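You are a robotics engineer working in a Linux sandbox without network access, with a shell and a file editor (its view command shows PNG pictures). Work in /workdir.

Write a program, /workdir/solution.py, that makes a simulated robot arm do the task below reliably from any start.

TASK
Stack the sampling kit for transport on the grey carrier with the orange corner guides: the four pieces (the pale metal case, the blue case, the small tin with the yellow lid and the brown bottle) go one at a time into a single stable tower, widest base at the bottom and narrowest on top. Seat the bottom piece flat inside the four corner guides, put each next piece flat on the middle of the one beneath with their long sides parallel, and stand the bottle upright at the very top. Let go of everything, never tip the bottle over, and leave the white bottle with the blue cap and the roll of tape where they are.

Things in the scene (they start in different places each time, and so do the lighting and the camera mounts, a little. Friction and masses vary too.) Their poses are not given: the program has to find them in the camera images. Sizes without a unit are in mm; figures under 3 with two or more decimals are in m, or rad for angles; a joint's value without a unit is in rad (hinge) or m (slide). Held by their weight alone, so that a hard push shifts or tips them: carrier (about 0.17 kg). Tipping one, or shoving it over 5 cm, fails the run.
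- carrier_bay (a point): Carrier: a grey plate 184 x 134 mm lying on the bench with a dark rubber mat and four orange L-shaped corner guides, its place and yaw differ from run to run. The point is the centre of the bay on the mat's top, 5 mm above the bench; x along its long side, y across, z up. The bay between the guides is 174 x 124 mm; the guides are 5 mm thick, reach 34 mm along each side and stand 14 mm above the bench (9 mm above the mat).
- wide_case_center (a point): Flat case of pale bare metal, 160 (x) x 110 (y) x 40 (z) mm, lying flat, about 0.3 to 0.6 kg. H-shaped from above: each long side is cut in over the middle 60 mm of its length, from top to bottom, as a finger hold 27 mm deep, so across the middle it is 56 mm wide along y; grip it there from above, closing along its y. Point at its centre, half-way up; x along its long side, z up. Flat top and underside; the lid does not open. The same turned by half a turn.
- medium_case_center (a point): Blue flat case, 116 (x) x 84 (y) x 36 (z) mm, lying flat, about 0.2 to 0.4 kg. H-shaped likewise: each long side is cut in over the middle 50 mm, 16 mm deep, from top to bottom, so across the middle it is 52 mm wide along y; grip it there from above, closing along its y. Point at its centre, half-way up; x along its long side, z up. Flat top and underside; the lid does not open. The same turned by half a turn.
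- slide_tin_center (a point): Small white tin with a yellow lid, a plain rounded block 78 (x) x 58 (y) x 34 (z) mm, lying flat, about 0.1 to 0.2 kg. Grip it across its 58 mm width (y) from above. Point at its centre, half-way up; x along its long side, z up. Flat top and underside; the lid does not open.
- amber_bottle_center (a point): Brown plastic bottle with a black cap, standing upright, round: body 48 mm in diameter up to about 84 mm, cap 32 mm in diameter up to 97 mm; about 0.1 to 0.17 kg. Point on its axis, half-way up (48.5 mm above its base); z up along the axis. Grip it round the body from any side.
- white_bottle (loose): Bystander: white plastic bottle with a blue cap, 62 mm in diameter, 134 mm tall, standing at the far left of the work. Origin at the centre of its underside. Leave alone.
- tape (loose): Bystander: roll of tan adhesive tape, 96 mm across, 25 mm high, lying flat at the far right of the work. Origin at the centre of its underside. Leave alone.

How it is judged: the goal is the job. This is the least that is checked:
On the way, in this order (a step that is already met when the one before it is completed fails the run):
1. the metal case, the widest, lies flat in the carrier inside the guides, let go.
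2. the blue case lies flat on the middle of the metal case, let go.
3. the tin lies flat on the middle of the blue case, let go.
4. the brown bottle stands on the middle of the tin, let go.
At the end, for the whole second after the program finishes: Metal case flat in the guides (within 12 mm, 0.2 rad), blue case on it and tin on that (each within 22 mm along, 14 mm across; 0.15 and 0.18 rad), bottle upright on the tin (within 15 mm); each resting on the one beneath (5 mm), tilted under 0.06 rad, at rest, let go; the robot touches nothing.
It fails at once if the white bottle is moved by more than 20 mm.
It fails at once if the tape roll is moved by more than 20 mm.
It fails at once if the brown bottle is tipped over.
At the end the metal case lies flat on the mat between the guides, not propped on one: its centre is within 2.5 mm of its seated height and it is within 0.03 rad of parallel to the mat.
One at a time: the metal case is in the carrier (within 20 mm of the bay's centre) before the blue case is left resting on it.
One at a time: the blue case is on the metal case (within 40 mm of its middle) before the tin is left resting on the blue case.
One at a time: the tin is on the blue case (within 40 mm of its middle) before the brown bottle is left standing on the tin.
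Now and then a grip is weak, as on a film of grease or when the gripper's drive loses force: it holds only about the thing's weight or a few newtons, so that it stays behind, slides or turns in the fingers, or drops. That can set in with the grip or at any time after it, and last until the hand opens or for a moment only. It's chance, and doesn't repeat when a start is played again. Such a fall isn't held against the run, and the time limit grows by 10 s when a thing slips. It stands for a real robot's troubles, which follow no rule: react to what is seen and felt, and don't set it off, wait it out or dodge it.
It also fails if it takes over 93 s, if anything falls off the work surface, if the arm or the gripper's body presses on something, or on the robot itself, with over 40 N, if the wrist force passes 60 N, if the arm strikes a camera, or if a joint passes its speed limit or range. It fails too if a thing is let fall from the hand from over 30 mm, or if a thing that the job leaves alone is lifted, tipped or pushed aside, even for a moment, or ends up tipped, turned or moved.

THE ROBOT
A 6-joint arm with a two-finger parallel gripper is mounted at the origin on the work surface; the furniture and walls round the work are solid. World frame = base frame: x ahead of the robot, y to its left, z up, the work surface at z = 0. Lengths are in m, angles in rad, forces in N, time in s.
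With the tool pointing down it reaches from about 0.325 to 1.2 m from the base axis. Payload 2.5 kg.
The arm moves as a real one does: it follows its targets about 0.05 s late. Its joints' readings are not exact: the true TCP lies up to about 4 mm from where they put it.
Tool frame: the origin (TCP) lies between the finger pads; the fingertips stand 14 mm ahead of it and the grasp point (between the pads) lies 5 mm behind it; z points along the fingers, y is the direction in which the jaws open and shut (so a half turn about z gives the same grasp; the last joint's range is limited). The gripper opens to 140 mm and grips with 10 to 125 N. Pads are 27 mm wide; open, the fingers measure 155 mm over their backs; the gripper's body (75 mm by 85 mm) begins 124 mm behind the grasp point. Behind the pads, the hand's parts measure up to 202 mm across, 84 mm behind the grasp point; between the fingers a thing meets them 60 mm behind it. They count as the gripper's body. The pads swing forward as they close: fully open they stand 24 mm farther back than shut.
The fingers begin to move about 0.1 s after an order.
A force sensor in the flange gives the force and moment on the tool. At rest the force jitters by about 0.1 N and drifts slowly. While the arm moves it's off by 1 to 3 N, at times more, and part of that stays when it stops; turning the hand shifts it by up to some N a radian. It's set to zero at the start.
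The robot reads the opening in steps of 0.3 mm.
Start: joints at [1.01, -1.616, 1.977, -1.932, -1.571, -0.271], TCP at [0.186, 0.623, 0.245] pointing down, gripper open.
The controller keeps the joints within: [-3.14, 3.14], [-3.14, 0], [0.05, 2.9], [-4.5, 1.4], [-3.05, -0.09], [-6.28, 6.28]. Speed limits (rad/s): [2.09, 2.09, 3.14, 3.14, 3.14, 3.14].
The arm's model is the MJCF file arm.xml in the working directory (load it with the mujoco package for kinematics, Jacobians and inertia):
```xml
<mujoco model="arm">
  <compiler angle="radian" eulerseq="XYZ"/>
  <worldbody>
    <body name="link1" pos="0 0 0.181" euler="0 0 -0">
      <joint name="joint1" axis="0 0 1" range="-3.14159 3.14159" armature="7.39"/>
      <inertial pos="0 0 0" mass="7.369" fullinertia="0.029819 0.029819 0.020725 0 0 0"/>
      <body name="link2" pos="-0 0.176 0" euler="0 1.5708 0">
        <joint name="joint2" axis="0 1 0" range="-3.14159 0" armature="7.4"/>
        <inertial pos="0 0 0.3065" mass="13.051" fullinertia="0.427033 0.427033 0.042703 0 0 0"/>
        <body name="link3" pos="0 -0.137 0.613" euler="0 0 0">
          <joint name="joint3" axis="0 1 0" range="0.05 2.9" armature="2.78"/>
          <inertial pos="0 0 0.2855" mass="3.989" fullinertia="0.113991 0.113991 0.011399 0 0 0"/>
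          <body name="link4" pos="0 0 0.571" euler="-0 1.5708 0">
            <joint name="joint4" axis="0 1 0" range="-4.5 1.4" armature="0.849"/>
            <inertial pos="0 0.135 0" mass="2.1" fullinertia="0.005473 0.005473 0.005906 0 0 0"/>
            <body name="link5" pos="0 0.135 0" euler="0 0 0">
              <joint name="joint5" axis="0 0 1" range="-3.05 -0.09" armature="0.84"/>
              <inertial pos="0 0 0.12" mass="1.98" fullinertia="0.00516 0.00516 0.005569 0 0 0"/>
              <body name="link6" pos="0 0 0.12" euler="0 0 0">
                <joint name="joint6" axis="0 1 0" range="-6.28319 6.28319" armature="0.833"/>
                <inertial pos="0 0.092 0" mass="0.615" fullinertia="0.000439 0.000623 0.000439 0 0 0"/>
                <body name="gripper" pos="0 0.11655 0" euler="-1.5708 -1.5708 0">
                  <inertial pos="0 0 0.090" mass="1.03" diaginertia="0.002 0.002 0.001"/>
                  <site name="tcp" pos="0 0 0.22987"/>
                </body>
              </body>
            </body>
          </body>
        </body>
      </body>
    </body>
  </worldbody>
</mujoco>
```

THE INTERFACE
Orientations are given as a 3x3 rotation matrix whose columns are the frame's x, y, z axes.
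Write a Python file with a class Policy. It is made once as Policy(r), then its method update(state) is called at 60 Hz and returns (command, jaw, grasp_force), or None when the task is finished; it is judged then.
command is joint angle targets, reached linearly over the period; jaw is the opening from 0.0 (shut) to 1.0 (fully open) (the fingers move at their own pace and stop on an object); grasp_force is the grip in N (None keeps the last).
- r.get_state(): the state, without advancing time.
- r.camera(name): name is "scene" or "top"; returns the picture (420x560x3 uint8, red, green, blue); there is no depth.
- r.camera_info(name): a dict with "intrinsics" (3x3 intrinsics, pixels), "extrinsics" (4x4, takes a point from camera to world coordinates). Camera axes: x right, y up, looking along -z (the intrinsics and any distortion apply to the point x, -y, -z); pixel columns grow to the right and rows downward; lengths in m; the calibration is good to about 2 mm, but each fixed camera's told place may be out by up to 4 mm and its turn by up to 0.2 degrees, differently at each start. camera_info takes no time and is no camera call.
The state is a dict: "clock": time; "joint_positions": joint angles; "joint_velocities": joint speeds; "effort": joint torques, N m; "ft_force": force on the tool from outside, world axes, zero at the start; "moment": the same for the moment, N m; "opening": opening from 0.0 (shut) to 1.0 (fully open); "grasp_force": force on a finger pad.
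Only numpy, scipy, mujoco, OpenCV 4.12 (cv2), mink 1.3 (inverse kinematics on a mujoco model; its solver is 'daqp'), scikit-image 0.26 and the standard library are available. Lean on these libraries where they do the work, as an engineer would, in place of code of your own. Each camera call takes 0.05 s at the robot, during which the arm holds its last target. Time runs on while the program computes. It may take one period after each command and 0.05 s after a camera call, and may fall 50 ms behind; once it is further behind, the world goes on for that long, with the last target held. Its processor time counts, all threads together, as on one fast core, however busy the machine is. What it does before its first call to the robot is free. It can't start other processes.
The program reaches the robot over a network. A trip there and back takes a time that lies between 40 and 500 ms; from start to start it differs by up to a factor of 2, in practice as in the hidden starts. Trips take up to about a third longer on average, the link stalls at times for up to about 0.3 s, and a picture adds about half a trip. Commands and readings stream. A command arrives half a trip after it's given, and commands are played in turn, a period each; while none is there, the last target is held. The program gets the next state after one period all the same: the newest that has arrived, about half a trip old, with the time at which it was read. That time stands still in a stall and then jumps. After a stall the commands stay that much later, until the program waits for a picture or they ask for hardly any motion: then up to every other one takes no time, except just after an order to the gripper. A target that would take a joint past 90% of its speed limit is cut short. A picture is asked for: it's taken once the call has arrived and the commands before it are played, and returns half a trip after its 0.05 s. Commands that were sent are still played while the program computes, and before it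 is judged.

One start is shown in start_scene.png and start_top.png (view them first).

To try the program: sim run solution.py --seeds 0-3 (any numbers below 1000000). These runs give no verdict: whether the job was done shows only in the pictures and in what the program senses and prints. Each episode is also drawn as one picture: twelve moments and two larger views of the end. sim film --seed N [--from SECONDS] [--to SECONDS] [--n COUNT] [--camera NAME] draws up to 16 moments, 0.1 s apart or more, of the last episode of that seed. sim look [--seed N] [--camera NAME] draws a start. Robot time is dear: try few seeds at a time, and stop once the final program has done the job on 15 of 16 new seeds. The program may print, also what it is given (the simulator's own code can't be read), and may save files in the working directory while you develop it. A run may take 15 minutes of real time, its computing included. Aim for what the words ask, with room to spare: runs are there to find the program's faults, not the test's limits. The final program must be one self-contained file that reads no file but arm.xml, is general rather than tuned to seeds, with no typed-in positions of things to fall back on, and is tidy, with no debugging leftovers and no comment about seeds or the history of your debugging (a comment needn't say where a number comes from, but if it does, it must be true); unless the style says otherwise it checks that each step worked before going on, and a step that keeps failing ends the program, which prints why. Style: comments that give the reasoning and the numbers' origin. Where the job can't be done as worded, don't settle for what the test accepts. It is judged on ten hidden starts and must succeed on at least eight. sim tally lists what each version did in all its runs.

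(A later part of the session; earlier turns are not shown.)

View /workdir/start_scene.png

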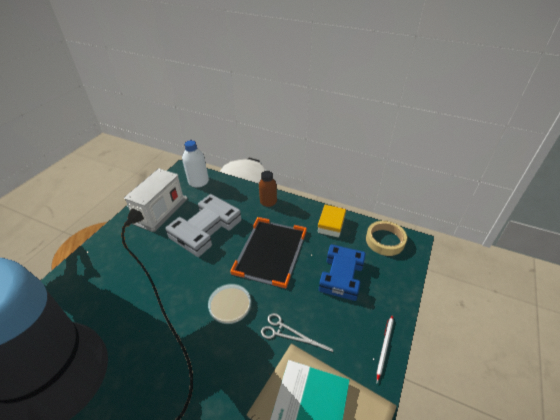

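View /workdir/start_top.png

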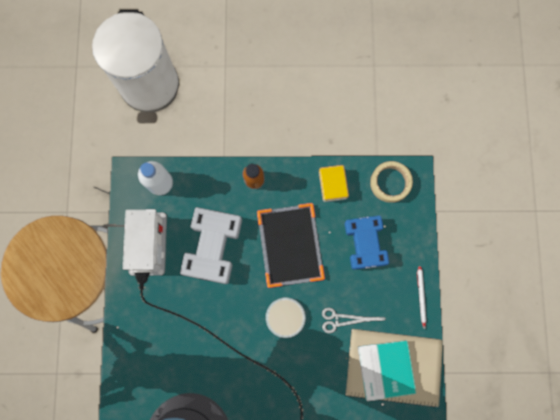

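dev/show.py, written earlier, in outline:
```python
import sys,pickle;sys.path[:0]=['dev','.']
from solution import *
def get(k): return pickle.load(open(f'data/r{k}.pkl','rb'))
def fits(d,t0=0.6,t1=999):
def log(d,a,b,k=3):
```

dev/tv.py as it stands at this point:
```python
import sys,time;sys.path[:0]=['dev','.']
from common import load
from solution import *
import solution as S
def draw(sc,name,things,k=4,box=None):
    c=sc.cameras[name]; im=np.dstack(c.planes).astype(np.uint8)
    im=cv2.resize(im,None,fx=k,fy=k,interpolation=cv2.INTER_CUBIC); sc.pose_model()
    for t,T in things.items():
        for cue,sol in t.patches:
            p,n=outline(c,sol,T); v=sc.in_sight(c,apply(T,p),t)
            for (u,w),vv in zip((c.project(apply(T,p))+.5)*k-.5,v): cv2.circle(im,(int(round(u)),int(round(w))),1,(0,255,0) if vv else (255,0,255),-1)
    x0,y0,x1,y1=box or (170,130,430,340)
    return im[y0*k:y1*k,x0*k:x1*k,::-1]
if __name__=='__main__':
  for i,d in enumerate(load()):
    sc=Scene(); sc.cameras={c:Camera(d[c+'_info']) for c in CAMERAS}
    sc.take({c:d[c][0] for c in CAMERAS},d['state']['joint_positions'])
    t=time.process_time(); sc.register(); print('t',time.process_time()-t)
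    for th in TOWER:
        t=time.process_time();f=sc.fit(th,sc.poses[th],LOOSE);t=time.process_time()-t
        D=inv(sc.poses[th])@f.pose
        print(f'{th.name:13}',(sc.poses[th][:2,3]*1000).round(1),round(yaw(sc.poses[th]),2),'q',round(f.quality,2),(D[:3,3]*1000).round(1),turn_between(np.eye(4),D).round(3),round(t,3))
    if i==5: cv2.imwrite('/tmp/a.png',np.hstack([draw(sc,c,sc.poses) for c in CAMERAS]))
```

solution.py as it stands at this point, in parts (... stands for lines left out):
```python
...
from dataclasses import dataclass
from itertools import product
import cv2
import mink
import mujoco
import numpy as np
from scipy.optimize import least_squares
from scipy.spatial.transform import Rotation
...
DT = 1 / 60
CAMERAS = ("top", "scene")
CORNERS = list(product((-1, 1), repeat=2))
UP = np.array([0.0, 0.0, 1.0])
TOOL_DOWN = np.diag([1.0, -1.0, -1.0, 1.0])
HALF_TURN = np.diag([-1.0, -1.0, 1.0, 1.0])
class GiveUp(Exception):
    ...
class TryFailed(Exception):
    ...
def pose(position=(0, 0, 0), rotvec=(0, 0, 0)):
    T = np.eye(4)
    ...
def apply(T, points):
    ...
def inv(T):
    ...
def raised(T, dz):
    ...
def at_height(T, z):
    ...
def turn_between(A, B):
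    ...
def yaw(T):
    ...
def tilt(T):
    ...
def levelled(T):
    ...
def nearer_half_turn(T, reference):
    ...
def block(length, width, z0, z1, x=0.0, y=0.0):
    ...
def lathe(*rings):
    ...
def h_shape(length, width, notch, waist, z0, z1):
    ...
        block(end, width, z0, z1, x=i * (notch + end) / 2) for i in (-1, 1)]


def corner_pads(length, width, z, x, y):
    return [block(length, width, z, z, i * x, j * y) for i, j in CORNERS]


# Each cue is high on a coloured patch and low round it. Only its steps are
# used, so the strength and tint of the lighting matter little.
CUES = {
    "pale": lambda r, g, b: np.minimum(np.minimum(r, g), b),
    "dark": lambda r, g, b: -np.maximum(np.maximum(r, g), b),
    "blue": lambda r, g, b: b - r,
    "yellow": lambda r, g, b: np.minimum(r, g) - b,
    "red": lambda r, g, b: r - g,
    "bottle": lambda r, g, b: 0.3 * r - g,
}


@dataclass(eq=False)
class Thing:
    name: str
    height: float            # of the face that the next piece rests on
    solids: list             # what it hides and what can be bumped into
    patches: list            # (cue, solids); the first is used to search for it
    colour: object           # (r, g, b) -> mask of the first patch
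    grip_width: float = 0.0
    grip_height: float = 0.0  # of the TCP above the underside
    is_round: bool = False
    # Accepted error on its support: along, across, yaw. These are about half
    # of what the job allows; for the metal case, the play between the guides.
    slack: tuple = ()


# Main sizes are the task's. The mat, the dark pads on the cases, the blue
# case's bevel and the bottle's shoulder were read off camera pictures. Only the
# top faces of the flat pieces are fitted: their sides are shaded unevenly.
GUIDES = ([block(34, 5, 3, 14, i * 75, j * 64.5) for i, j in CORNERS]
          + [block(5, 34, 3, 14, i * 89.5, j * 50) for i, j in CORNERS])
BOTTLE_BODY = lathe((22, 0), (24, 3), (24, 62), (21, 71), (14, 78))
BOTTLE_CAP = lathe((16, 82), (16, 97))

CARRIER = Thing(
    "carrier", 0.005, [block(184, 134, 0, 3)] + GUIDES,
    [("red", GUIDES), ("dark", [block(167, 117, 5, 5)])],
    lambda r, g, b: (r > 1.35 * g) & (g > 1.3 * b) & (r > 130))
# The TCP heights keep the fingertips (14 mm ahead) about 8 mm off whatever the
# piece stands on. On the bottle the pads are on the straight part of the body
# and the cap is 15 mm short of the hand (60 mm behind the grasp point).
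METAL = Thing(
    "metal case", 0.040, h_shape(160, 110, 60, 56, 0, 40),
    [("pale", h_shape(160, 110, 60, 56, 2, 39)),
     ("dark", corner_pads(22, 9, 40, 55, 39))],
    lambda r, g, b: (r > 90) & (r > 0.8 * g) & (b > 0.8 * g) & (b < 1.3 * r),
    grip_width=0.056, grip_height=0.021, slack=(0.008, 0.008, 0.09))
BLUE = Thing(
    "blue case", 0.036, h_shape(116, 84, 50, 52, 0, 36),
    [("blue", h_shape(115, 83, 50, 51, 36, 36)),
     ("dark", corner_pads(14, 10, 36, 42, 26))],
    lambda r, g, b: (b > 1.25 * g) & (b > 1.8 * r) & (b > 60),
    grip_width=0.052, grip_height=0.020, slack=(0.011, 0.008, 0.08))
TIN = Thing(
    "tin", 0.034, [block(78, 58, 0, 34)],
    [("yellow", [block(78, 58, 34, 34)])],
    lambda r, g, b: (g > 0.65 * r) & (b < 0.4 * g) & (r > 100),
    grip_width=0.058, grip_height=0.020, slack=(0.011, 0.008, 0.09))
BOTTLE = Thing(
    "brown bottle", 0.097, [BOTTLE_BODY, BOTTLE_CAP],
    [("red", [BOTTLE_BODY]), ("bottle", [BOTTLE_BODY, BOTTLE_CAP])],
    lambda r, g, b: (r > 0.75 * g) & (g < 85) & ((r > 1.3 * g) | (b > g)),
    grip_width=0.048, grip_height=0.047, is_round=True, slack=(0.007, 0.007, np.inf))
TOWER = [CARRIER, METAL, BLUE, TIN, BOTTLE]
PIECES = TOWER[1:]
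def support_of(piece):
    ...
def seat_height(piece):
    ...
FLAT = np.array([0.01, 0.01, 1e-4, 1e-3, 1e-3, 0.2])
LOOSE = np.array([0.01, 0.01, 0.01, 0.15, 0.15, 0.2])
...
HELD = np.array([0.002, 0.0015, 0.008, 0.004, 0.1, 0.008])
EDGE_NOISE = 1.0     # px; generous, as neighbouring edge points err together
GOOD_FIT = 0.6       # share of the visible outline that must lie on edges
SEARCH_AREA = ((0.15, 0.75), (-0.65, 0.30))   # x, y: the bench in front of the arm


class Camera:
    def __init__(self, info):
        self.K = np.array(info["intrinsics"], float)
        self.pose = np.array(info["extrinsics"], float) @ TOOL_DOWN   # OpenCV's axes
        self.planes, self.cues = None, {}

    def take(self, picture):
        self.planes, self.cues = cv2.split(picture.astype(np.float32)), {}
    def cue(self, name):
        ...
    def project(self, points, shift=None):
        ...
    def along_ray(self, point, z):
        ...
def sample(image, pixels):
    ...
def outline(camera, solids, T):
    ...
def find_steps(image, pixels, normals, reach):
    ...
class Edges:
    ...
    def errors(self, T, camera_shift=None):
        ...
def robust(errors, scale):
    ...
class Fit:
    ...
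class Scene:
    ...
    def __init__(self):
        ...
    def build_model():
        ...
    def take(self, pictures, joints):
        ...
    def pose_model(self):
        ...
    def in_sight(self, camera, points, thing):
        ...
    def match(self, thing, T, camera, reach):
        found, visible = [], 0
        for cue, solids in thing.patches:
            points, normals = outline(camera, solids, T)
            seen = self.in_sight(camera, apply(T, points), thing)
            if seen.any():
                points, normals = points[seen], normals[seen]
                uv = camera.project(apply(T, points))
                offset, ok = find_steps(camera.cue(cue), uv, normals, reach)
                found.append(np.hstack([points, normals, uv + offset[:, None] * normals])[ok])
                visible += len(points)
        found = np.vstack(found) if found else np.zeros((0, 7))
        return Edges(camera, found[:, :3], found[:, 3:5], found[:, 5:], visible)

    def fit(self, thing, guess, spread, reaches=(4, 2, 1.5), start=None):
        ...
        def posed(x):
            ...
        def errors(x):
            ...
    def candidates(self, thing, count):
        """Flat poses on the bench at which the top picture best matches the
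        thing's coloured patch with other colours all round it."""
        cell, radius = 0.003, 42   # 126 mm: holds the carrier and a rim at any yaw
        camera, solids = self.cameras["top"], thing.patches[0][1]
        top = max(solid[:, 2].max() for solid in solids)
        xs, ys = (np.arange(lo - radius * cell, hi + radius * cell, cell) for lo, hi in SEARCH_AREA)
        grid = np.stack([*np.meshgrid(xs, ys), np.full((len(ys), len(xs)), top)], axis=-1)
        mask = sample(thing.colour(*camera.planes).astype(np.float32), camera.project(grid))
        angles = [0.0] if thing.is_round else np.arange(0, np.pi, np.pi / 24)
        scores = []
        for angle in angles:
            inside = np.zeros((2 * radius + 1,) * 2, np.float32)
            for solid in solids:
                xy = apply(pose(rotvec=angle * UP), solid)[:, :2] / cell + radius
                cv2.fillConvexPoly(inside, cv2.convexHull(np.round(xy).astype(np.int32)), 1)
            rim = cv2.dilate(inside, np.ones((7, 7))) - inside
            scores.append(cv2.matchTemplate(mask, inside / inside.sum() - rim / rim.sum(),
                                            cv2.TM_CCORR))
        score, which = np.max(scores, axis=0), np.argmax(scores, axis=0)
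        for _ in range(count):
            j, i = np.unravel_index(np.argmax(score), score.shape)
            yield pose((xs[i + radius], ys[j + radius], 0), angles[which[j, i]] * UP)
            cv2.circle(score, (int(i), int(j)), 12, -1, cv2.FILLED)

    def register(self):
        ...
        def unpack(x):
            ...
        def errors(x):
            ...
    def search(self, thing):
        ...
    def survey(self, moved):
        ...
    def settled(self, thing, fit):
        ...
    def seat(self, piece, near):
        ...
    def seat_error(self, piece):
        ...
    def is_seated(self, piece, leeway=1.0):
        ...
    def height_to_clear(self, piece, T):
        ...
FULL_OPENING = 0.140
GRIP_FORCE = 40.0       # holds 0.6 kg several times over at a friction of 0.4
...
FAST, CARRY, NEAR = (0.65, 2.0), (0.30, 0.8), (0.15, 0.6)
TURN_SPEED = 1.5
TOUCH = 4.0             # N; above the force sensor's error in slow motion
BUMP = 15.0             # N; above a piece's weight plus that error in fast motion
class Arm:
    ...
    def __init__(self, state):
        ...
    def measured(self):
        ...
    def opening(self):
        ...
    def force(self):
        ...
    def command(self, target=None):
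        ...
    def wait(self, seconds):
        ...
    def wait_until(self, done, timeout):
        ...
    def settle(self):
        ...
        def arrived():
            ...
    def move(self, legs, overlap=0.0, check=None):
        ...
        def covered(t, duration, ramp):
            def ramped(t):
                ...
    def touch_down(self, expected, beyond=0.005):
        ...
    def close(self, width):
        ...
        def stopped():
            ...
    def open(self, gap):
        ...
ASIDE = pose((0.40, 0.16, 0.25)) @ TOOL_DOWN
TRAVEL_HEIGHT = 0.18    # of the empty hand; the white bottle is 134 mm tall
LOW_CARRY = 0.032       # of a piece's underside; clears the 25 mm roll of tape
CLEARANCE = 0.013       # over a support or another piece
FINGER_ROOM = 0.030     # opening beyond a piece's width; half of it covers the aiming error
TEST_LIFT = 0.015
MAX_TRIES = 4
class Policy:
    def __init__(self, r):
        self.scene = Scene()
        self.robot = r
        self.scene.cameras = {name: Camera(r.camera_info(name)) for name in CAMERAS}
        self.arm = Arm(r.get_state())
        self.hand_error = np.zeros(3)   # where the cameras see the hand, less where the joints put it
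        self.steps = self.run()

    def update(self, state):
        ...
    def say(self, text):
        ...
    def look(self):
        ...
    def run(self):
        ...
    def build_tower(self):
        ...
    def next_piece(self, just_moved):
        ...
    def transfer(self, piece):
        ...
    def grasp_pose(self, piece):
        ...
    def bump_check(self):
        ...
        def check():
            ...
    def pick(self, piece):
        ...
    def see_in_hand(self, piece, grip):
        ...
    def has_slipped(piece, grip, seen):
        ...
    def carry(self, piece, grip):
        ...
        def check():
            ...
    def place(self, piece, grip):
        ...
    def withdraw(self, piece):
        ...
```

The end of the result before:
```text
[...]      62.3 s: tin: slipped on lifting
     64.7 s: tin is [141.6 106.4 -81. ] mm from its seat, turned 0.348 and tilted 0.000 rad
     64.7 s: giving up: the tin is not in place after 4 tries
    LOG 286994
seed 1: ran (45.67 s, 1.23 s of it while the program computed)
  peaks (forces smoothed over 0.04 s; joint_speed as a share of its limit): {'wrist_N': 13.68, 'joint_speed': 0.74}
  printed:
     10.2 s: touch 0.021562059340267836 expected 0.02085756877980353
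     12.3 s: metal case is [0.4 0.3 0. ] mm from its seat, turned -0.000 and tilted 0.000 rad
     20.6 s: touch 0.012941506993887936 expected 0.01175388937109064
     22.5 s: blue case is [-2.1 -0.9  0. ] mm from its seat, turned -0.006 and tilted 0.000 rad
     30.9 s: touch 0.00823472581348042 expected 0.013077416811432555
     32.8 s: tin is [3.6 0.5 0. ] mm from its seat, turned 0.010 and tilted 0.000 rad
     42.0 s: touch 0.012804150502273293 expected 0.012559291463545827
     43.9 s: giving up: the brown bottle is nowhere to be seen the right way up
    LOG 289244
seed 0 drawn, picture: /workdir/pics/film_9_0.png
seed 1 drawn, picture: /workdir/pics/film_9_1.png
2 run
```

```bash
cd /workdir; python -c "
import sys;sys.path[:0]=['dev']
from show import *
d=get(286994);fits(d,0,35);log(d,28,33,8);pics(d,[3,5,7,9,10],R=36)
d=get(289244);fits(d);pics(d,[7,9,11,13,15,16],'/tmp/b.png',R=32)
print([(f[0],f[3][:3,3],round(f[4],2)) for f in d['looks'][16]['fits']][:3])
"
```

View /tmp/a.png

View /tmp/b.png

```text
look 1 4.9 hand [ 437.  -217.4   21.2]
    metal case [ 437.4 -218.8    0. ] d [ 0.4 -1.7  0. ] [0.    0.    0.004] tilt 0.000 q 0.93
look 2 5.7 hand [ 436.7 -217.    35.9]
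    metal case [ 436.6 -218.2   14.6] d [-0.5  0.3 -0. ] [0.    0.004 0.001] tilt 0.005 q 0.91
    metal case [ 436.6 -218.2   14.7] d [-0.5  0.3 -0. ] [0.    0.004 0.001] tilt 0.004 q 0.91
look 3 7.7 hand [ 431.5 -399.4   47.8]
    metal case [ 431.5 -400.8   25.6] d [ 0.1  0.1 -0.9] [0.    0.001 0.001] tilt 0.003 q 0.81
    metal case [ 431.4 -400.7   25.7] d [-0.   0.1 -0.9] [0.    0.003 0.001] tilt 0.004 q 0.82
look 4 12.3 hand [399.9 160.3 250.1]
look 5 15.3 hand [433.7 -44.3  20.3]
    blue case [434.1 -45.2   0. ] d [0.4 0.5 0. ] [-0.     0.    -0.005] tilt 0.000 q 0.70
look 6 16.1 hand [433.4 -44.1  35.1]
    blue case [433.3 -44.8  14.4] d [-0.5  0.1 -0.4] [0.    0.008 0.001] tilt 0.008 q 0.68
    blue case [433.4 -44.8  14.5] d [-0.5  0.1 -0.3] [0.    0.006 0.001] tilt 0.007 q 0.71
look 7 19.3 hand [ 430.7 -400.7   78.1]
    blue case [ 431.4 -401.7   54.8] d [ 0.2 -0.1 -3. ] [ 0.    -0.054  0.   ] tilt 0.053 q 0.70
    blue case [ 431.4 -401.7   54.7] d [ 0.2 -0.1 -3. ] [ 0.    -0.054  0.   ] tilt 0.053 q 0.70
look 8 23.9 hand [399.9 160.3 250.1]
look 9 28.2 hand [ 588.1 -324.9   20.3]
    tin [ 586.7 -327.3   -0. ] d [-1.8 -1.4 -0. ] [-0.    -0.     0.005] tilt 0.000 q 0.64
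look 10 29.2 hand [ 588.  -324.8   35.2]
    tin [ 588.3 -326.6   12.4] d [ 1.7  0.3 -2.5] [ 0.    -0.125 -0.001] tilt 0.125 q 0.93
    tin [ 588.3 -326.6   12.4] d [ 1.7  0.3 -2.4] [ 0.    -0.125 -0.001] tilt 0.125 q 0.91
look 11 34.9 hand [399.9 160.3 250.1]
28.02 [ 587.9 -324.8   20.1] lag [-0.   0.1 -0.1] F [ 8.4 -7.   1.9] M [-0.43 -0.51 -0.08] [57.2 21.5  0. ]
28.15 [ 588.1 -324.9   20.3] lag [-0.2  0.2 -0.3] F [ 6.8 -6.3  4. ] M [-0.11 -0.09 -0.07] [56.3 40.4  0. ]
28.81 [ 588.1 -324.9   20.3] lag [-0.2  0.2  1.8] F [ 7.  -6.1  4. ] M [-0.15 -0.19 -0.08] [56.3 40.4  0. ]
28.93 [ 587.6 -324.5   22.2] lag [ 0.2 -0.2  9. ] F [ 7.3 -6.6 -1.9] M [-0.22 -0.21 -0.08] [56.3 40.1  0. ]
29.07 [ 587.8 -324.6   31.7] lag [ 0.1 -0.1  3.3] F [ 7.6 -6.7 -1. ] M [-0.22 -0.23 -0.08] [56.3 40.1  0. ]
29.49 [ 587.8 -324.6   34.9] lag [ 0.1 -0.1  0.1] F [ 6.8 -6.5 -1.9] M [-0.23 -0.21 -0.07] [56.3 40.1  0. ]
29.62 [ 587.8 -324.6   34.9] lag [ 0.1 -0.1 -0.3] F [ 6.9 -6.5 -2.1] M [-0.21 -0.21 -0.08] [56.3 40.1  0. ]
29.76 [ 587.8 -324.6   34.5] lag [ 0.1 -0.1 -0.7] F [ 6.7 -5.9 -1.5] M [-0.2  -0.22 -0.08] [56.3 40.1  0. ]
29.89 [ 587.8 -324.6   33.7] lag [ 0.1 -0.1 -0.7] F [ 6.5 -5.6 -1.7] M [-0.18 -0.19 -0.07] [56.3 40.1  0. ]
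30.02 [ 587.8 -324.6   32.9] lag [ 0.1 -0.1 -0.7] F [ 6.7 -6.  -1.1] M [-0.2  -0.22 -0.07] [56.3 40.1  0. ]
30.15 [ 587.8 -324.6   32.1] lag [ 0.1 -0.1 -0.7] F [ 6.7 -6.3 -0.7] M [-0.19 -0.22 -0.07] [56.3 40.1  0. ]
30.15 [ 587.8 -324.6   32.1] lag [ 0.1 -0.1 -1.1] F [ 6.7 -6.3 -0.7] M [-0.19 -0.22 -0.07] [56.3 40.1  0. ]
30.43 [ 587.8 -324.6   31.4] lag [ 0.1 -0.1 -1. ] F [ 7.2 -6.1 -0.9] M [-0.2  -0.23 -0.07] [56.3 40.1  0. ]
30.56 [ 587.8 -324.6   30.8] lag [ 0.1 -0.1 -1.1] F [ 6.9 -6.5 -0.7] M [-0.2  -0.24 -0.07] [56.3 40.1  0. ]
30.69 [ 587.8 -324.6   30.1] lag [ 0.1 -0.1 -1.1] F [ 6.8 -6.2 -0.6] M [-0.19 -0.23 -0.07] [56.3 40.1  0. ]
30.82 [ 587.8 -324.6   29.3] lag [ 0.1 -0.1 -1.1] F [ 7.  -6.2 -0.1] M [-0.19 -0.22 -0.07] [56.3 40.1  0. ]
30.96 [ 587.8 -324.6   28.5] lag [ 0.1 -0.1 -1.1] F [ 6.3 -6.7  0. ] M [-0.2  -0.21 -0.08] [56.3 40.1  0. ]
31.08 [ 587.8 -324.6   27.8] lag [ 0.1 -0.1 -1.2] F [ 6.7 -6.6 -0.6] M [-0.22 -0.21 -0.08] [56.3 40.1  0. ]
31.23 [ 587.8 -324.6   26.9] lag [ 0.1 -0.1 -1.1] F [ 7.5 -6.5 -0.8] M [-0.22 -0.24 -0.08] [56.3 40.1  0. ]
31.36 [ 587.8 -324.6   26.1] lag [ 0.1 -0.1 -1.1] F [ 7.2 -6.5 -0.9] M [-0.22 -0.24 -0.08] [56.3 40.1  0. ]
31.48 [ 587.8 -324.6   25.4] lag [ 0.1 -0.1 -1.2] F [ 6.9 -6.4 -0.7] M [-0.21 -0.23 -0.07] [56.3 40.1  0. ]
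31.62 [ 587.8 -324.6   24.6] lag [ 0.1 -0.1 -1.2] F [ 6.5 -6.7 -0.6] M [-0.21 -0.21 -0.08] [56.3 40.1  0. ]
31.76 [ 587.8 -324.6   23.7] lag [ 0.1 -0.1 -1.1] F [ 6.5 -6.  -0.7] M [-0.2  -0.21 -0.08] [56.3 40.1  0. ]
31.82 [ 587.8 -324.6   23.4] lag [ 0.1 -0.1 -1.2] F [ 7.1 -6.3 -0.4] M [-0.21 -0.22 -0.08] [56.3 40.1  0. ]
32.02 [ 587.8 -324.6   22.3] lag [ 0.1 -0.1 -0.3] F [ 7.1 -6.1 -0.8] M [-0.19 -0.23 -0.08] [56.3 40.1  0. ]
32.16 [ 587.8 -324.6   22.1] lag [ 0.1 -0.1 -0.9] F [ 7.2 -6.2 -0.5] M [-0.2  -0.24 -0.09] [56.3 40.1  0. ]
32.29 [ 587.8 -324.6   21.6] lag [ 0.1 -0.1 -1.2] F [ 7.2 -6.2 -0.9] M [-0.19 -0.22 -0.08] [56.3 40.1  0. ]
32.42 [ 587.8 -324.6   20.7] lag [ 0.1 -0.1 -1. ] F [ 7.1 -6.  -0.9] M [-0.19 -0.22 -0.08] [56.3 40.1  0. ]
32.55 [ 588.  -324.8   20.3] lag [-0.1  0.1  0.1] F [ 4.3 -4.5  9.9] M [ 0.6   0.64 -0.07] [56.3 41.1 88. ]
32.69 [ 588.1 -324.9   20.4] lag [-0.3  0.2 -0.1] F [ 6.1 -6.2 -0.2] M [-0.16 -0.16 -0.07] [56.3 40.1 88. ]
32.83 [ 587.9 -324.7   20.4] lag [-0. -0. -0.] F [ 6.4 -6.5  1.2] M [-0.2  -0.2  -0.07] [72.6  0.  88. ]
32.96 [ 587.9 -324.7   20.4] lag [ 0.  -0.   1.7] F [ 6.4 -6.5  0.6] M [-0.21 -0.21 -0.06] [87.9  0.  88. ]
look 1 5.4 hand [ 433.8 -419.2   21.3]
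    metal case [ 434.1 -420.    -0. ] d [ 0.5 -1.  -0. ] [-0.    -0.     0.003] tilt 0.000 q 0.82
look 2 6.1 hand [ 433.6 -418.8   35.9]
    metal case [ 434.6 -419.4   14.7] d [0.6 0.2 0.1] [ 0.    -0.024 -0.001] tilt 0.024 q 0.83
    metal case [ 434.6 -419.4   14.8] d [0.6 0.2 0.1] [ 0.    -0.024 -0.002] tilt 0.024 q 0.84
look 3 8.1 hand [ 428.8 -225.    47.9]
    metal case [ 429.7 -225.5   25.9] d [ 0.4  0.1 -0.8] [-0.  0.  0.] tilt 0.001 q 0.90
    metal case [ 429.6 -225.5   25.9] d [ 0.3  0.1 -0.7] [0. 0. 0.] tilt 0.001 q 0.89
look 4 12.3 hand [400.  160.3 250.1]
look 5 15.2 hand [432.1 -31.3  20.3]
    blue case [431.8 -32.3  -0. ] d [ 0.1 -0.5 -0. ] [ 0.    -0.     0.004] tilt 0.000 q 0.84
look 6 16.0 hand [431.9 -31.1  35.1]
    blue case [432.4 -31.5  14. ] d [ 0.9  0.6 -0.8] [ 0.    -0.029 -0.002] tilt 0.029 q 0.79
    blue case [432.4 -31.5  14. ] d [ 0.8  0.6 -0.8] [ 0.    -0.027 -0.002] tilt 0.027 q 0.76
look 7 18.5 hand [ 429.7 -225.4   78.1]
    blue case [ 430.7 -225.5   56.7] d [ 1.3  0.8 -1.1] [-0.    -0.029 -0.001] tilt 0.028 q 0.81
    blue case [ 430.7 -225.5   56.8] d [ 1.3  0.8 -1.1] [-0.    -0.029 -0.001] tilt 0.028 q 0.81
look 8 22.5 hand [400.  160.3 250.1]
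look 9 25.7 hand [ 595.5 -138.6   20.3]
    tin [ 589.2 -138.5   -0. ] d [-6.1  0.1 -0. ] [ 0.    -0.    -0.006] tilt 0.000 q 0.76
look 10 26.4 hand [ 595.3 -138.4   35.1]
    tin [ 589.8 -138.6   13.4] d [ 0.9 -0.2 -1.4] [ 0.    -0.036 -0.   ] tilt 0.036 q 0.66
    tin [ 589.  -138.3   13.1] d [ 0.   0.1 -1.7] [ 0.    -0.018 -0.   ] tilt 0.018 q 0.73
look 11 29.1 hand [ 433.9 -225.2  114.2]
    tin [ 431.  -227.3   96.2] d [ 3.  -0.7  2.3] [ 0.    -0.113 -0.001] tilt 0.113 q 0.78
    tin [ 431.1 -227.3   96.4] d [ 3.1 -0.8  2.5] [ 0.    -0.117 -0.001] tilt 0.117 q 0.76
look 12 29.8 hand [ 433.4 -224.6  113.7]
    tin [ 429.4 -226.7   94.1] d [ 1.   0.3 -2.1] [-0.    -0.029 -0.   ] tilt 0.029 q 0.85
    tin [ 429.3 -226.6   94.1] d [ 1.   0.3 -2.1] [-0.    -0.028 -0.   ] tilt 0.028 q 0.84
look 13 32.8 hand [399.9 160.3 250.1]
look 14 36.7 hand [ 588.1 -329.    47.4]
    brown bottle [ 587.9 -329.6   -0. ] d [-0.  -0.1 -0. ] [ 0. -0.  0.] tilt 0.000 q 0.66
look 15 37.4 hand [ 588.  -328.8   62.1]
    brown bottle [ 588.6 -328.6   14.4] d [ 1.1  0.6 -0.4] [ 0.    -0.017  0.   ] tilt 0.017 q 0.73
    brown bottle [ 588.7 -328.6   14.4] d [ 1.2  0.6 -0.4] [ 0.    -0.019  0.   ] tilt 0.019 q 0.73
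look 16 40.0 hand [ 431.9 -225.3  175.3]
    brown bottle [ 432.2 -224.4  127.6] d [ 0.9  1.3 -0.4] [ 0.001 -0.028 -0.   ] tilt 0.028 q 0.62
    brown bottle [ 425.5 -227.3  111.4] d [ -6.3   0.4 -16.5] [-0.001  0.09  -0.   ] tilt 0.090 q 0.43
look 17 43.9 hand [399.9 160.3 272.6]
[('brown bottle', array([ 0.432, -0.224,  0.128]), np.float64(0.62)), ('brown bottle', array([ 0.426, -0.227,  0.111]), np.float64(0.43))]
```

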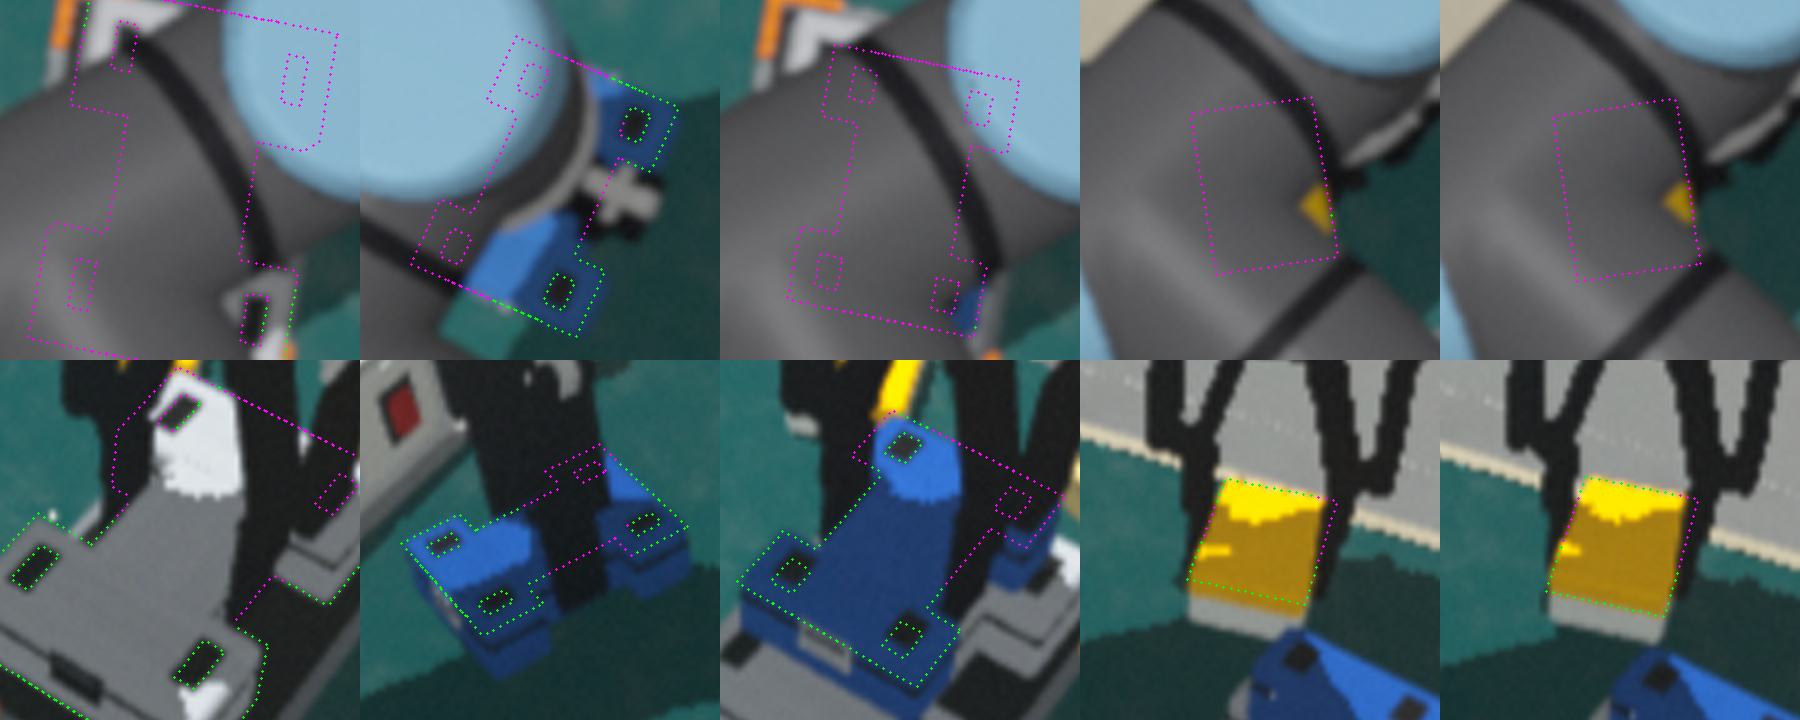

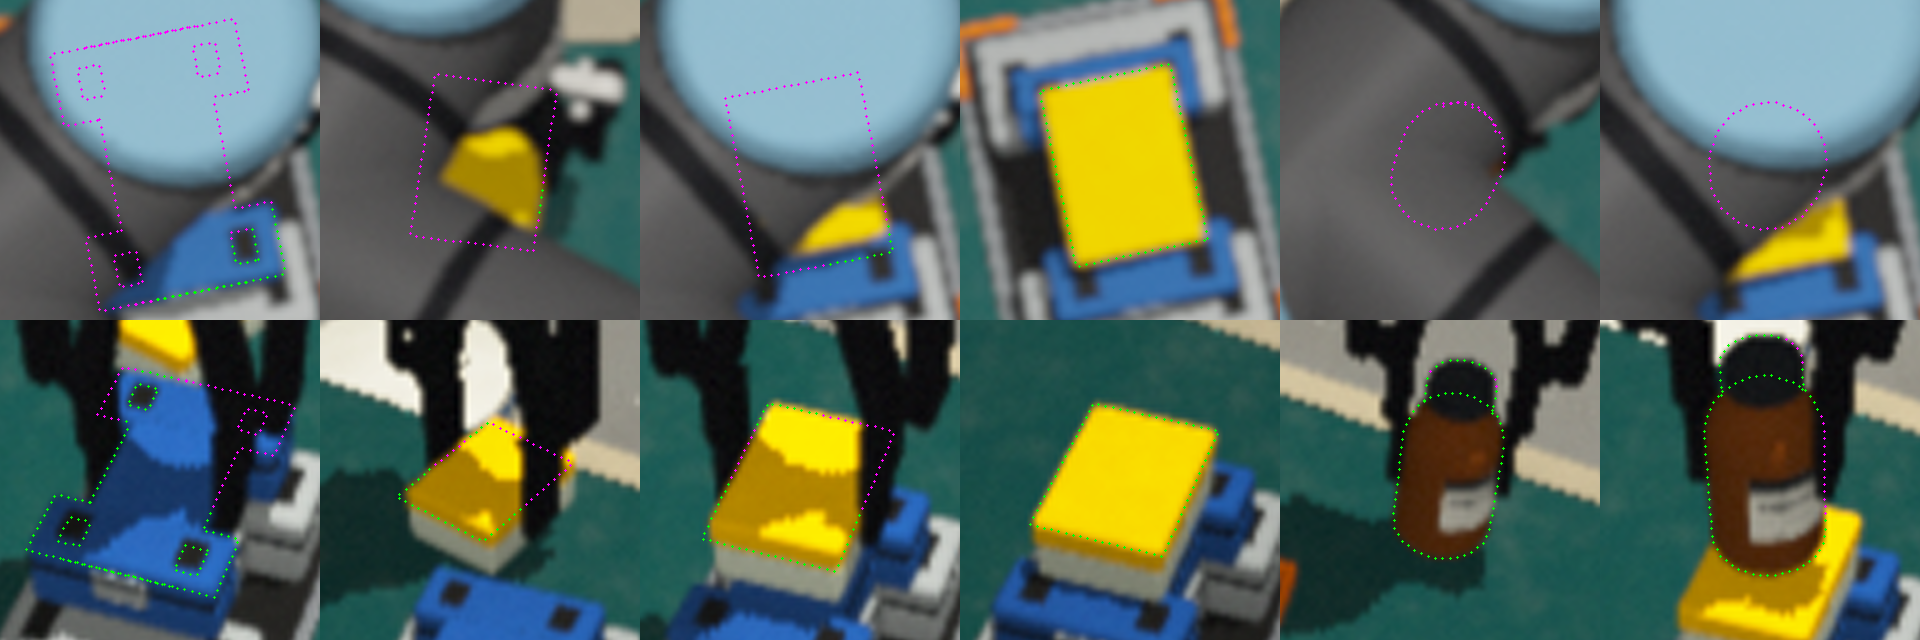

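```bash
cd /workdir; cat > dev/ev.py <<'E'
import sys,glob;sys.path[:0]=['dev']
from show import *
import solution as S
N={t.name:t for t in TOWER}
RUNS=[pickle.load(open(f,'rb')) for f in sorted(glob.glob('data/r*.pkl'))]
def scene_at(d,l,sc=Scene()):
    sc.cameras={c:Camera(d['info'][c]) for c in CAMERAS}
    for c in CAMERAS: sc.cameras[c].pose=l['cam'][c]
    sc.take(l['im'],l['q']); sc.poses={N[n]:T for n,T in l['poses'].items()}
    return sc
def ev(th,label,verbose=False):
    A=[];B=[]
    for d in RUNS:
      hz=None
      for l in d['looks'][1:]:
        if not l['fits']: continue
        f=l['fits'][0]
        if l['hand'][1,3]>0.1:
            sc=scene_at(d,l); T=sc.poses[th]; T=at_height(levelled(T),0 if T[2,3]<0.03 and not (th is METAL and f[0]) else seat_height(th))
            if f[0]==th.name and T[2,3]==0: continue
            T=sc.fit(th,T,FLAT).pose; o=sc.fit(th,T,LOOSE); out=B
        elif f[0]==th.name:
            sc=scene_at(d,l)
            if f[2][2]<1e-3: hz=l['hand'][2,3]-f[1][2,3]
            T=at_height(levelled(f[3]),l['hand'][2,3]-hz); T=sc.fit(th,T,FLAT).pose
            o=sc.fit(th,T,HELD); out=A
        else: continue
        T=nearer_half_turn(T,np.eye(4)); D=inv(T)@nearer_half_turn(o.pose,T)
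        out.append([o.quality,D[2,3]*1000,*turn_between(np.eye(4),D)[:2]])
    for nm,o in (('held',A),('free',B)):
        o=np.array(o); print(f'{label:22}' if nm=='held' else '',nm,len(o),'q %.2f/%.2f'%(o[:,0].mean(),o[:,0].min()),'z %.1f/%.1f'%(o[:,1].mean(),abs(o[:,1]).max()),'roll %.3f'%abs(o[:,2]).max(),'pitch %.3f/%.3f'%(o[:,3].mean(),abs(o[:,3]).max()),end=' |')
        if verbose: print(o)
    print()
def rb(l,w,z0,z1,c=3,x=0): return np.vstack([block(l,w-2*c,z0,z1,x),block(l-2*c,w,z0,z1,x)])
E
cat > dev/e1.py <<'E'
from ev import *
CUES['yn']=lambda r,g,b:200*(np.minimum(r,g)-b)/(np.maximum(r,b)+g+40)*2
CUES['bn']=lambda r,g,b:300*(b-g)/(b+g+30)
CUES['warm']=lambda r,g,b:200*(r-g)/(r+g+30)
for z in (20,22,24,26):
    TIN.patches=[('yn',[rb(78,58,z,33,2)])]; ev(TIN,f'tin {z}')
    TIN.patches=[('yn',[rb(78,58,z,33,2)]),('warm',[rb(77,57,1,33,2)])]; ev(TIN,f'tin {z} +body')
pads=BLUE.patches[1]
for z0,z1,s in ((0,36,0),(2,35,1),(2,35,0),(1,35,1)):
    BLUE.patches=[('bn',h_shape(116-s,84-s,50,52-s,z0,z1)),pads]; ev(BLUE,f'blue {z0} {z1} {s}')
ev(METAL,'metal')
ev(BOTTLE,'bottle')
d=RUNS[1];l=d['looks'][17];sc=scene_at(d,l)
from tv import draw
o=[]
for c in CAMERAS:
    u,v=sc.cameras[c].project(sc.poses[BOTTLE][:3,3]).astype(int)
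    o.append(draw(sc,c,{BOTTLE:sc.poses[BOTTLE]},8,(u-50,v-50,u+50,v+50)))
cv2.imwrite('/tmp/a.png',np.hstack(o)); print(sc.fit(BOTTLE,sc.poses[BOTTLE],LOOSE))
E
rm -f /tmp/a.png; python dev/e1.py
```

View /tmp/a.png

```text
tin 20                 held 12 q 0.95/0.80 z 0.0/4.4 roll 0.000 pitch 0.038/0.119 | free 6 q 0.83/0.79 z 1.2/3.6 roll 0.036 pitch 0.027/0.040 |
tin 20 +body           held 12 q 0.82/0.76 z 0.5/3.2 roll 0.000 pitch 0.032/0.099 | free 6 q 0.69/0.64 z 1.4/3.8 roll 0.116 pitch 0.026/0.036 |
tin 22                 held 12 q 0.95/0.81 z 0.5/3.7 roll 0.000 pitch 0.015/0.091 | free 6 q 0.82/0.79 z 0.1/2.7 roll 0.026 pitch 0.001/0.021 |
tin 22 +body           held 12 q 0.83/0.76 z 0.7/2.6 roll 0.000 pitch 0.009/0.074 | free 6 q 0.67/0.63 z 0.4/3.2 roll 0.095 pitch 0.008/0.025 |
tin 24                 held 12 q 0.94/0.78 z 0.5/1.5 roll 0.000 pitch -0.007/0.058 | free 6 q 0.80/0.78 z -0.7/3.2 roll 0.028 pitch -0.024/0.049 |
tin 24 +body           held 12 q 0.84/0.77 z 1.0/2.7 roll 0.000 pitch -0.021/0.051 | free 6 q 0.65/0.62 z -0.3/2.8 roll 0.085 pitch -0.014/0.032 |
tin 26                 held 12 q 0.92/0.79 z 1.2/1.9 roll 0.000 pitch -0.029/0.072 | free 6 q 0.79/0.75 z -1.8/4.3 roll 0.046 pitch -0.052/0.088 |
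tin 26 +body           held 12 q 0.79/0.73 z 1.3/3.5 roll 0.000 pitch -0.055/0.083 | free 6 q 0.63/0.59 z -0.6/3.0 roll 0.098 pitch -0.038/0.069 |
blue 0 36 0            held 6 q 0.85/0.77 z 0.9/3.5 roll 0.001 pitch -0.011/0.028 | free 10 q 0.69/0.59 z 0.2/3.1 roll 0.029 pitch 0.008/0.023 |
blue 2 35 1            held 6 q 0.95/0.92 z 0.3/1.7 roll 0.000 pitch 0.002/0.007 | free 10 q 0.87/0.81 z 0.2/1.4 roll 0.020 pitch 0.003/0.018 |
blue 2 35 0            held 6 q 0.92/0.89 z 0.1/2.5 roll 0.000 pitch -0.000/0.007 | free 10 q 0.79/0.72 z 0.1/1.2 roll 0.018 pitch 0.007/0.014 |
blue 1 35 1            held 6 q 0.94/0.89 z 0.6/2.2 roll 0.000 pitch 0.000/0.006 | free 10 q 0.85/0.79 z 0.4/1.8 roll 0.020 pitch 0.006/0.018 |
metal                  held 6 q 0.87/0.81 z -0.1/0.7 roll 0.000 pitch -0.006/0.027 | free 10 q 0.74/0.69 z -0.8/2.1 roll 0.034 pitch -0.013/0.022 |
bottle                 held 3 q 0.67/0.62 z -0.4/0.5 roll 0.001 pitch -0.018/0.028 | free 10 q 0.89/0.58 z -0.2/0.7 roll 0.018 pitch -0.003/0.028 |
Fit(pose=array([[ 0.962, -0.273, -0.024,  0.431],
       [ 0.273,  0.962, -0.016, -0.226],
       [ 0.027,  0.009,  1.   ,  0.116],
       [ 0.   ,  0.   ,  0.   ,  1.   ]]), quality=np.float64(0.57421875))
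```

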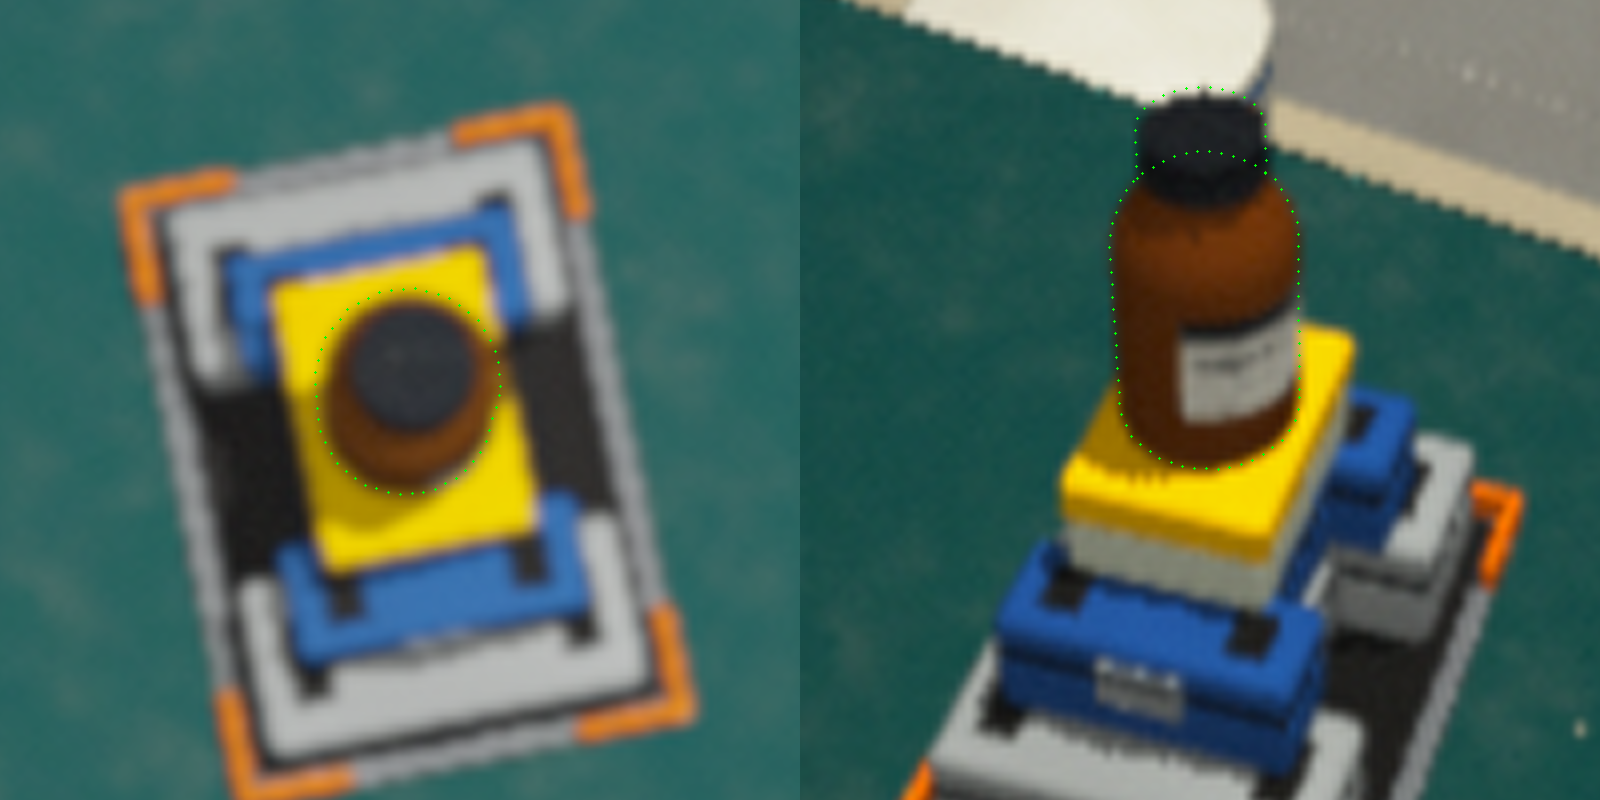

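```bash
cd /workdir; python - <<'E'
s=open('solution.py').read()
def rep(a,b):
    global s
    assert s.count(a)==1,a
    s=s.replace(a,b)
rep(s[s.index('# Each cue is high'):s.index('@dataclass(eq=False)')],'''# Each cue is high on a coloured patch and low round it. Only its steps are
# used, so the strength and tint of the lighting matter little. The "hue" cues
# are ratios, which a shaded side or the arm's shadow hardly changes.
CUES = {
    "pale": lambda r, g, b: np.minimum(np.minimum(r, g), b),
    "dark": lambda r, g, b: -np.maximum(np.maximum(r, g), b),
    "orange": lambda r, g, b: r - g,
    "yellow": lambda r, g, b: np.minimum(r, g) - b,
    "blue hue": lambda r, g, b: 300 * (b - g) / (b + g + 30),
    "brown hue": lambda r, g, b: 300 * (r - g) / (r + g + 30),
    "yellow hue": lambda r, g, b: 300 * (np.minimum(r, g) - b) / (np.maximum(r, b) + g + 40),
}


@dataclass
class Patch:
    """A coloured part of a thing, whose silhouette is looked for."""
    cue: str
    solids: list
    cameras: tuple = CAMERAS


''')
rep("    patches: list            # (cue, solids); the first is used to search for it","    patches: list            # the first is also used to search for the thing")
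rep('[("red", GUIDES), ("dark", [block(167, 117, 5, 5)])]','[Patch("orange", GUIDES), Patch("dark", [block(167, 117, 5, 5)])]')
rep('''[("pale", h_shape(160, 110, 60, 56, 2, 39)),
     ("dark", corner_pads(22, 9, 40, 55, 39))]''','''[Patch("pale", h_shape(160, 110, 60, 56, 40, 40), ("top",)),
     Patch("pale", h_shape(160, 110, 60, 56, 2, 39), ("scene",)),
     Patch("dark", corner_pads(22, 9, 40, 55, 39))]''')
rep('''[("blue", h_shape(115, 83, 50, 51, 36, 36)),
     ("dark", corner_pads(14, 10, 36, 42, 26))]''','''[Patch("blue hue", h_shape(115, 83, 50, 51, 2, 35)),
     Patch("dark", corner_pads(14, 10, 36, 42, 26))]''')
rep('[("yellow", [block(78, 58, 34, 34)])]','''[Patch("yellow", [block(78, 58, 34, 34)], ("top",)),
     Patch("yellow hue", [block(78, 58, 23, 33)], ("scene",))]''')
rep('[("red", [BOTTLE_BODY]), ("bottle", [BOTTLE_BODY, BOTTLE_CAP])]','[Patch("brown hue", [BOTTLE_BODY]), Patch("dark", [BOTTLE_CAP])]')
rep('''    def __init__(self, info):
''','''    def __init__(self, name, info):
        self.name = name
''')
rep('Camera(r.camera_info(name))','Camera(name, r.camera_info(name))')
rep('''        for cue, solids in thing.patches:
            points, normals = outline(camera, solids, T)''','''        for patch in thing.patches:
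            if camera.name not in patch.cameras:
                continue
            points, normals = outline(camera, patch.solids, T)''')
rep('camera.cue(cue), uv','camera.cue(patch.cue), uv')
rep('thing.patches[0][1]','thing.patches[0].solids')
open('solution.py','w').write(s)
E
sed -i 's/Camera(d\[/Camera(c,d[/' dev/*.py
sed -i 's/for cue,sol in t.patches:/for sol in [p.solids for p in t.patches if name in p.cameras]:/' dev/tv.py
cat > dev/e1.py <<'E'
from ev import *
for z in (22,23,24):
  for s,c in ((0,0),(0,2),(1,2),(-1,0)):
    TIN.patches[1].solids=[rb(78+s,58+s,z,33,c)]; ev(TIN,f'tin {z} {s} {c}')
ev(BLUE,'blue')
for z0,z1,s in ((2,39,0),(1,39,0),(2,39,1),(3,39,0)):
    METAL.patches[1].solids=h_shape(160-s,110-s,60,56-s,z0,z1); ev(METAL,f'metal {z0} {z1} {s}')
ev(BOTTLE,'bottle')
for r in (23,22.5):
  for zs in (60,64):
    BOTTLE.patches[0].solids=[lathe((r-2, 0), (r, 3), (r, zs), (r-3, zs+8), (14, zs+14))];BOTTLE.patches[1].solids=[lathe((15,84),(15,96.5))]; ev(BOTTLE,f'bottle {r} {zs}')
E
python dev/e1.py
```

```text
tin 22 0 0             held 12 q 0.97/0.95 z 0.2/0.8 roll 0.000 pitch 0.015/0.079 | free 6 q 0.98/0.98 z 1.5/2.4 roll 0.022 pitch 0.007/0.023 |
tin 22 0 2             held 12 q 0.97/0.88 z 0.2/0.8 roll 0.000 pitch 0.014/0.081 | free 6 q 0.99/0.99 z 1.5/2.4 roll 0.022 pitch 0.006/0.021 |
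tin 22 1 2             held 12 q 0.99/0.97 z -0.0/0.7 roll 0.000 pitch 0.025/0.092 | free 6 q 0.98/0.97 z 1.6/2.6 roll 0.031 pitch 0.018/0.031 |
tin 22 -1 0            held 12 q 0.93/0.90 z 0.4/1.1 roll 0.000 pitch 0.002/0.069 | free 6 q 0.99/0.97 z 1.4/2.3 roll 0.033 pitch -0.004/0.035 |
tin 23 0 0             held 12 q 0.96/0.93 z 0.3/0.8 roll 0.000 pitch 0.003/0.068 | free 6 q 0.98/0.98 z 0.9/1.8 roll 0.033 pitch -0.005/0.034 |
tin 23 0 2             held 12 q 0.99/0.95 z 0.3/0.8 roll 0.000 pitch 0.004/0.069 | free 6 q 0.99/0.97 z 0.9/1.8 roll 0.029 pitch -0.006/0.035 |
tin 23 1 2             held 12 q 0.99/0.97 z 0.1/0.6 roll 0.000 pitch 0.014/0.082 | free 6 q 0.99/0.98 z 1.0/1.8 roll 0.030 pitch 0.007/0.021 |
tin 23 -1 0            held 12 q 0.93/0.89 z 0.5/1.1 roll 0.000 pitch -0.008/0.058 | free 6 q 0.98/0.96 z 0.8/1.7 roll 0.046 pitch -0.018/0.051 |
tin 24 0 0             held 12 q 0.95/0.91 z 0.4/0.7 roll 0.000 pitch -0.008/0.055 | free 6 q 0.99/0.98 z 0.3/1.4 roll 0.042 pitch -0.017/0.048 |
tin 24 0 2             held 12 q 0.97/0.94 z 0.4/0.7 roll 0.000 pitch -0.007/0.057 | free 6 q 0.99/0.97 z 0.4/1.4 roll 0.042 pitch -0.018/0.048 |
tin 24 1 2             held 12 q 0.99/0.95 z 0.1/0.6 roll 0.000 pitch 0.004/0.069 | free 6 q 0.99/0.98 z 0.3/1.4 roll 0.022 pitch -0.004/0.031 |
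tin 24 -1 0            held 12 q 0.92/0.88 z 0.6/1.1 roll 0.000 pitch -0.018/0.059 | free 6 q 0.98/0.96 z 0.2/1.3 roll 0.054 pitch -0.032/0.068 |
blue                   held 6 q 0.95/0.92 z 0.3/1.7 roll 0.000 pitch 0.002/0.007 | free 10 q 0.87/0.81 z 0.2/1.4 roll 0.020 pitch 0.003/0.018 |
metal 2 39 0           held 6 q 0.86/0.83 z 0.6/1.8 roll 0.001 pitch -0.004/0.023 | free 10 q 0.80/0.77 z 1.1/1.5 roll 0.029 pitch 0.008/0.015 |
metal 1 39 0           held 6 q 0.81/0.77 z 1.4/2.6 roll 0.001 pitch -0.013/0.039 | free 10 q 0.77/0.74 z 1.9/2.4 roll 0.031 pitch 0.007/0.022 |
metal 2 39 1           held 6 q 0.92/0.88 z 0.3/1.4 roll 0.001 pitch -0.006/0.019 | free 10 q 0.84/0.81 z 0.4/0.9 roll 0.020 pitch 0.002/0.006 |
metal 3 39 0           held 6 q 0.89/0.85 z -0.2/2.0 roll 0.001 pitch -0.000/0.013 | free 10 q 0.83/0.79 z 0.2/0.6 roll 0.023 pitch 0.007/0.012 |
bottle                 held 3 q 0.74/0.71 z 0.0/0.3 roll 0.001 pitch 0.028/0.037 | free 10 q 0.89/0.66 z 0.4/0.6 roll 0.009 pitch 0.003/0.027 |
bottle 23 60           held 3 q 0.73/0.68 z 0.2/0.3 roll 0.001 pitch 0.016/0.029 | free 10 q 0.79/0.62 z 0.1/0.4 roll 0.015 pitch 0.019/0.030 |
bottle 23 64           held 3 q 0.75/0.69 z 0.2/0.3 roll 0.001 pitch 0.016/0.029 | free 10 q 0.82/0.68 z 0.0/0.8 roll 0.016 pitch 0.018/0.029 |
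bottle 22.5 60         held 3 q 0.68/0.65 z 0.1/0.2 roll 0.001 pitch 0.025/0.037 | free 10 q 0.72/0.59 z 0.1/0.6 roll 0.017 pitch 0.027/0.037 |
bottle 22.5 64         held 3 q 0.73/0.70 z 0.2/0.3 roll 0.001 pitch 0.025/0.036 | free 10 q 0.78/0.65 z -0.2/0.5 roll 0.019 pitch 0.027/0.038 |
```

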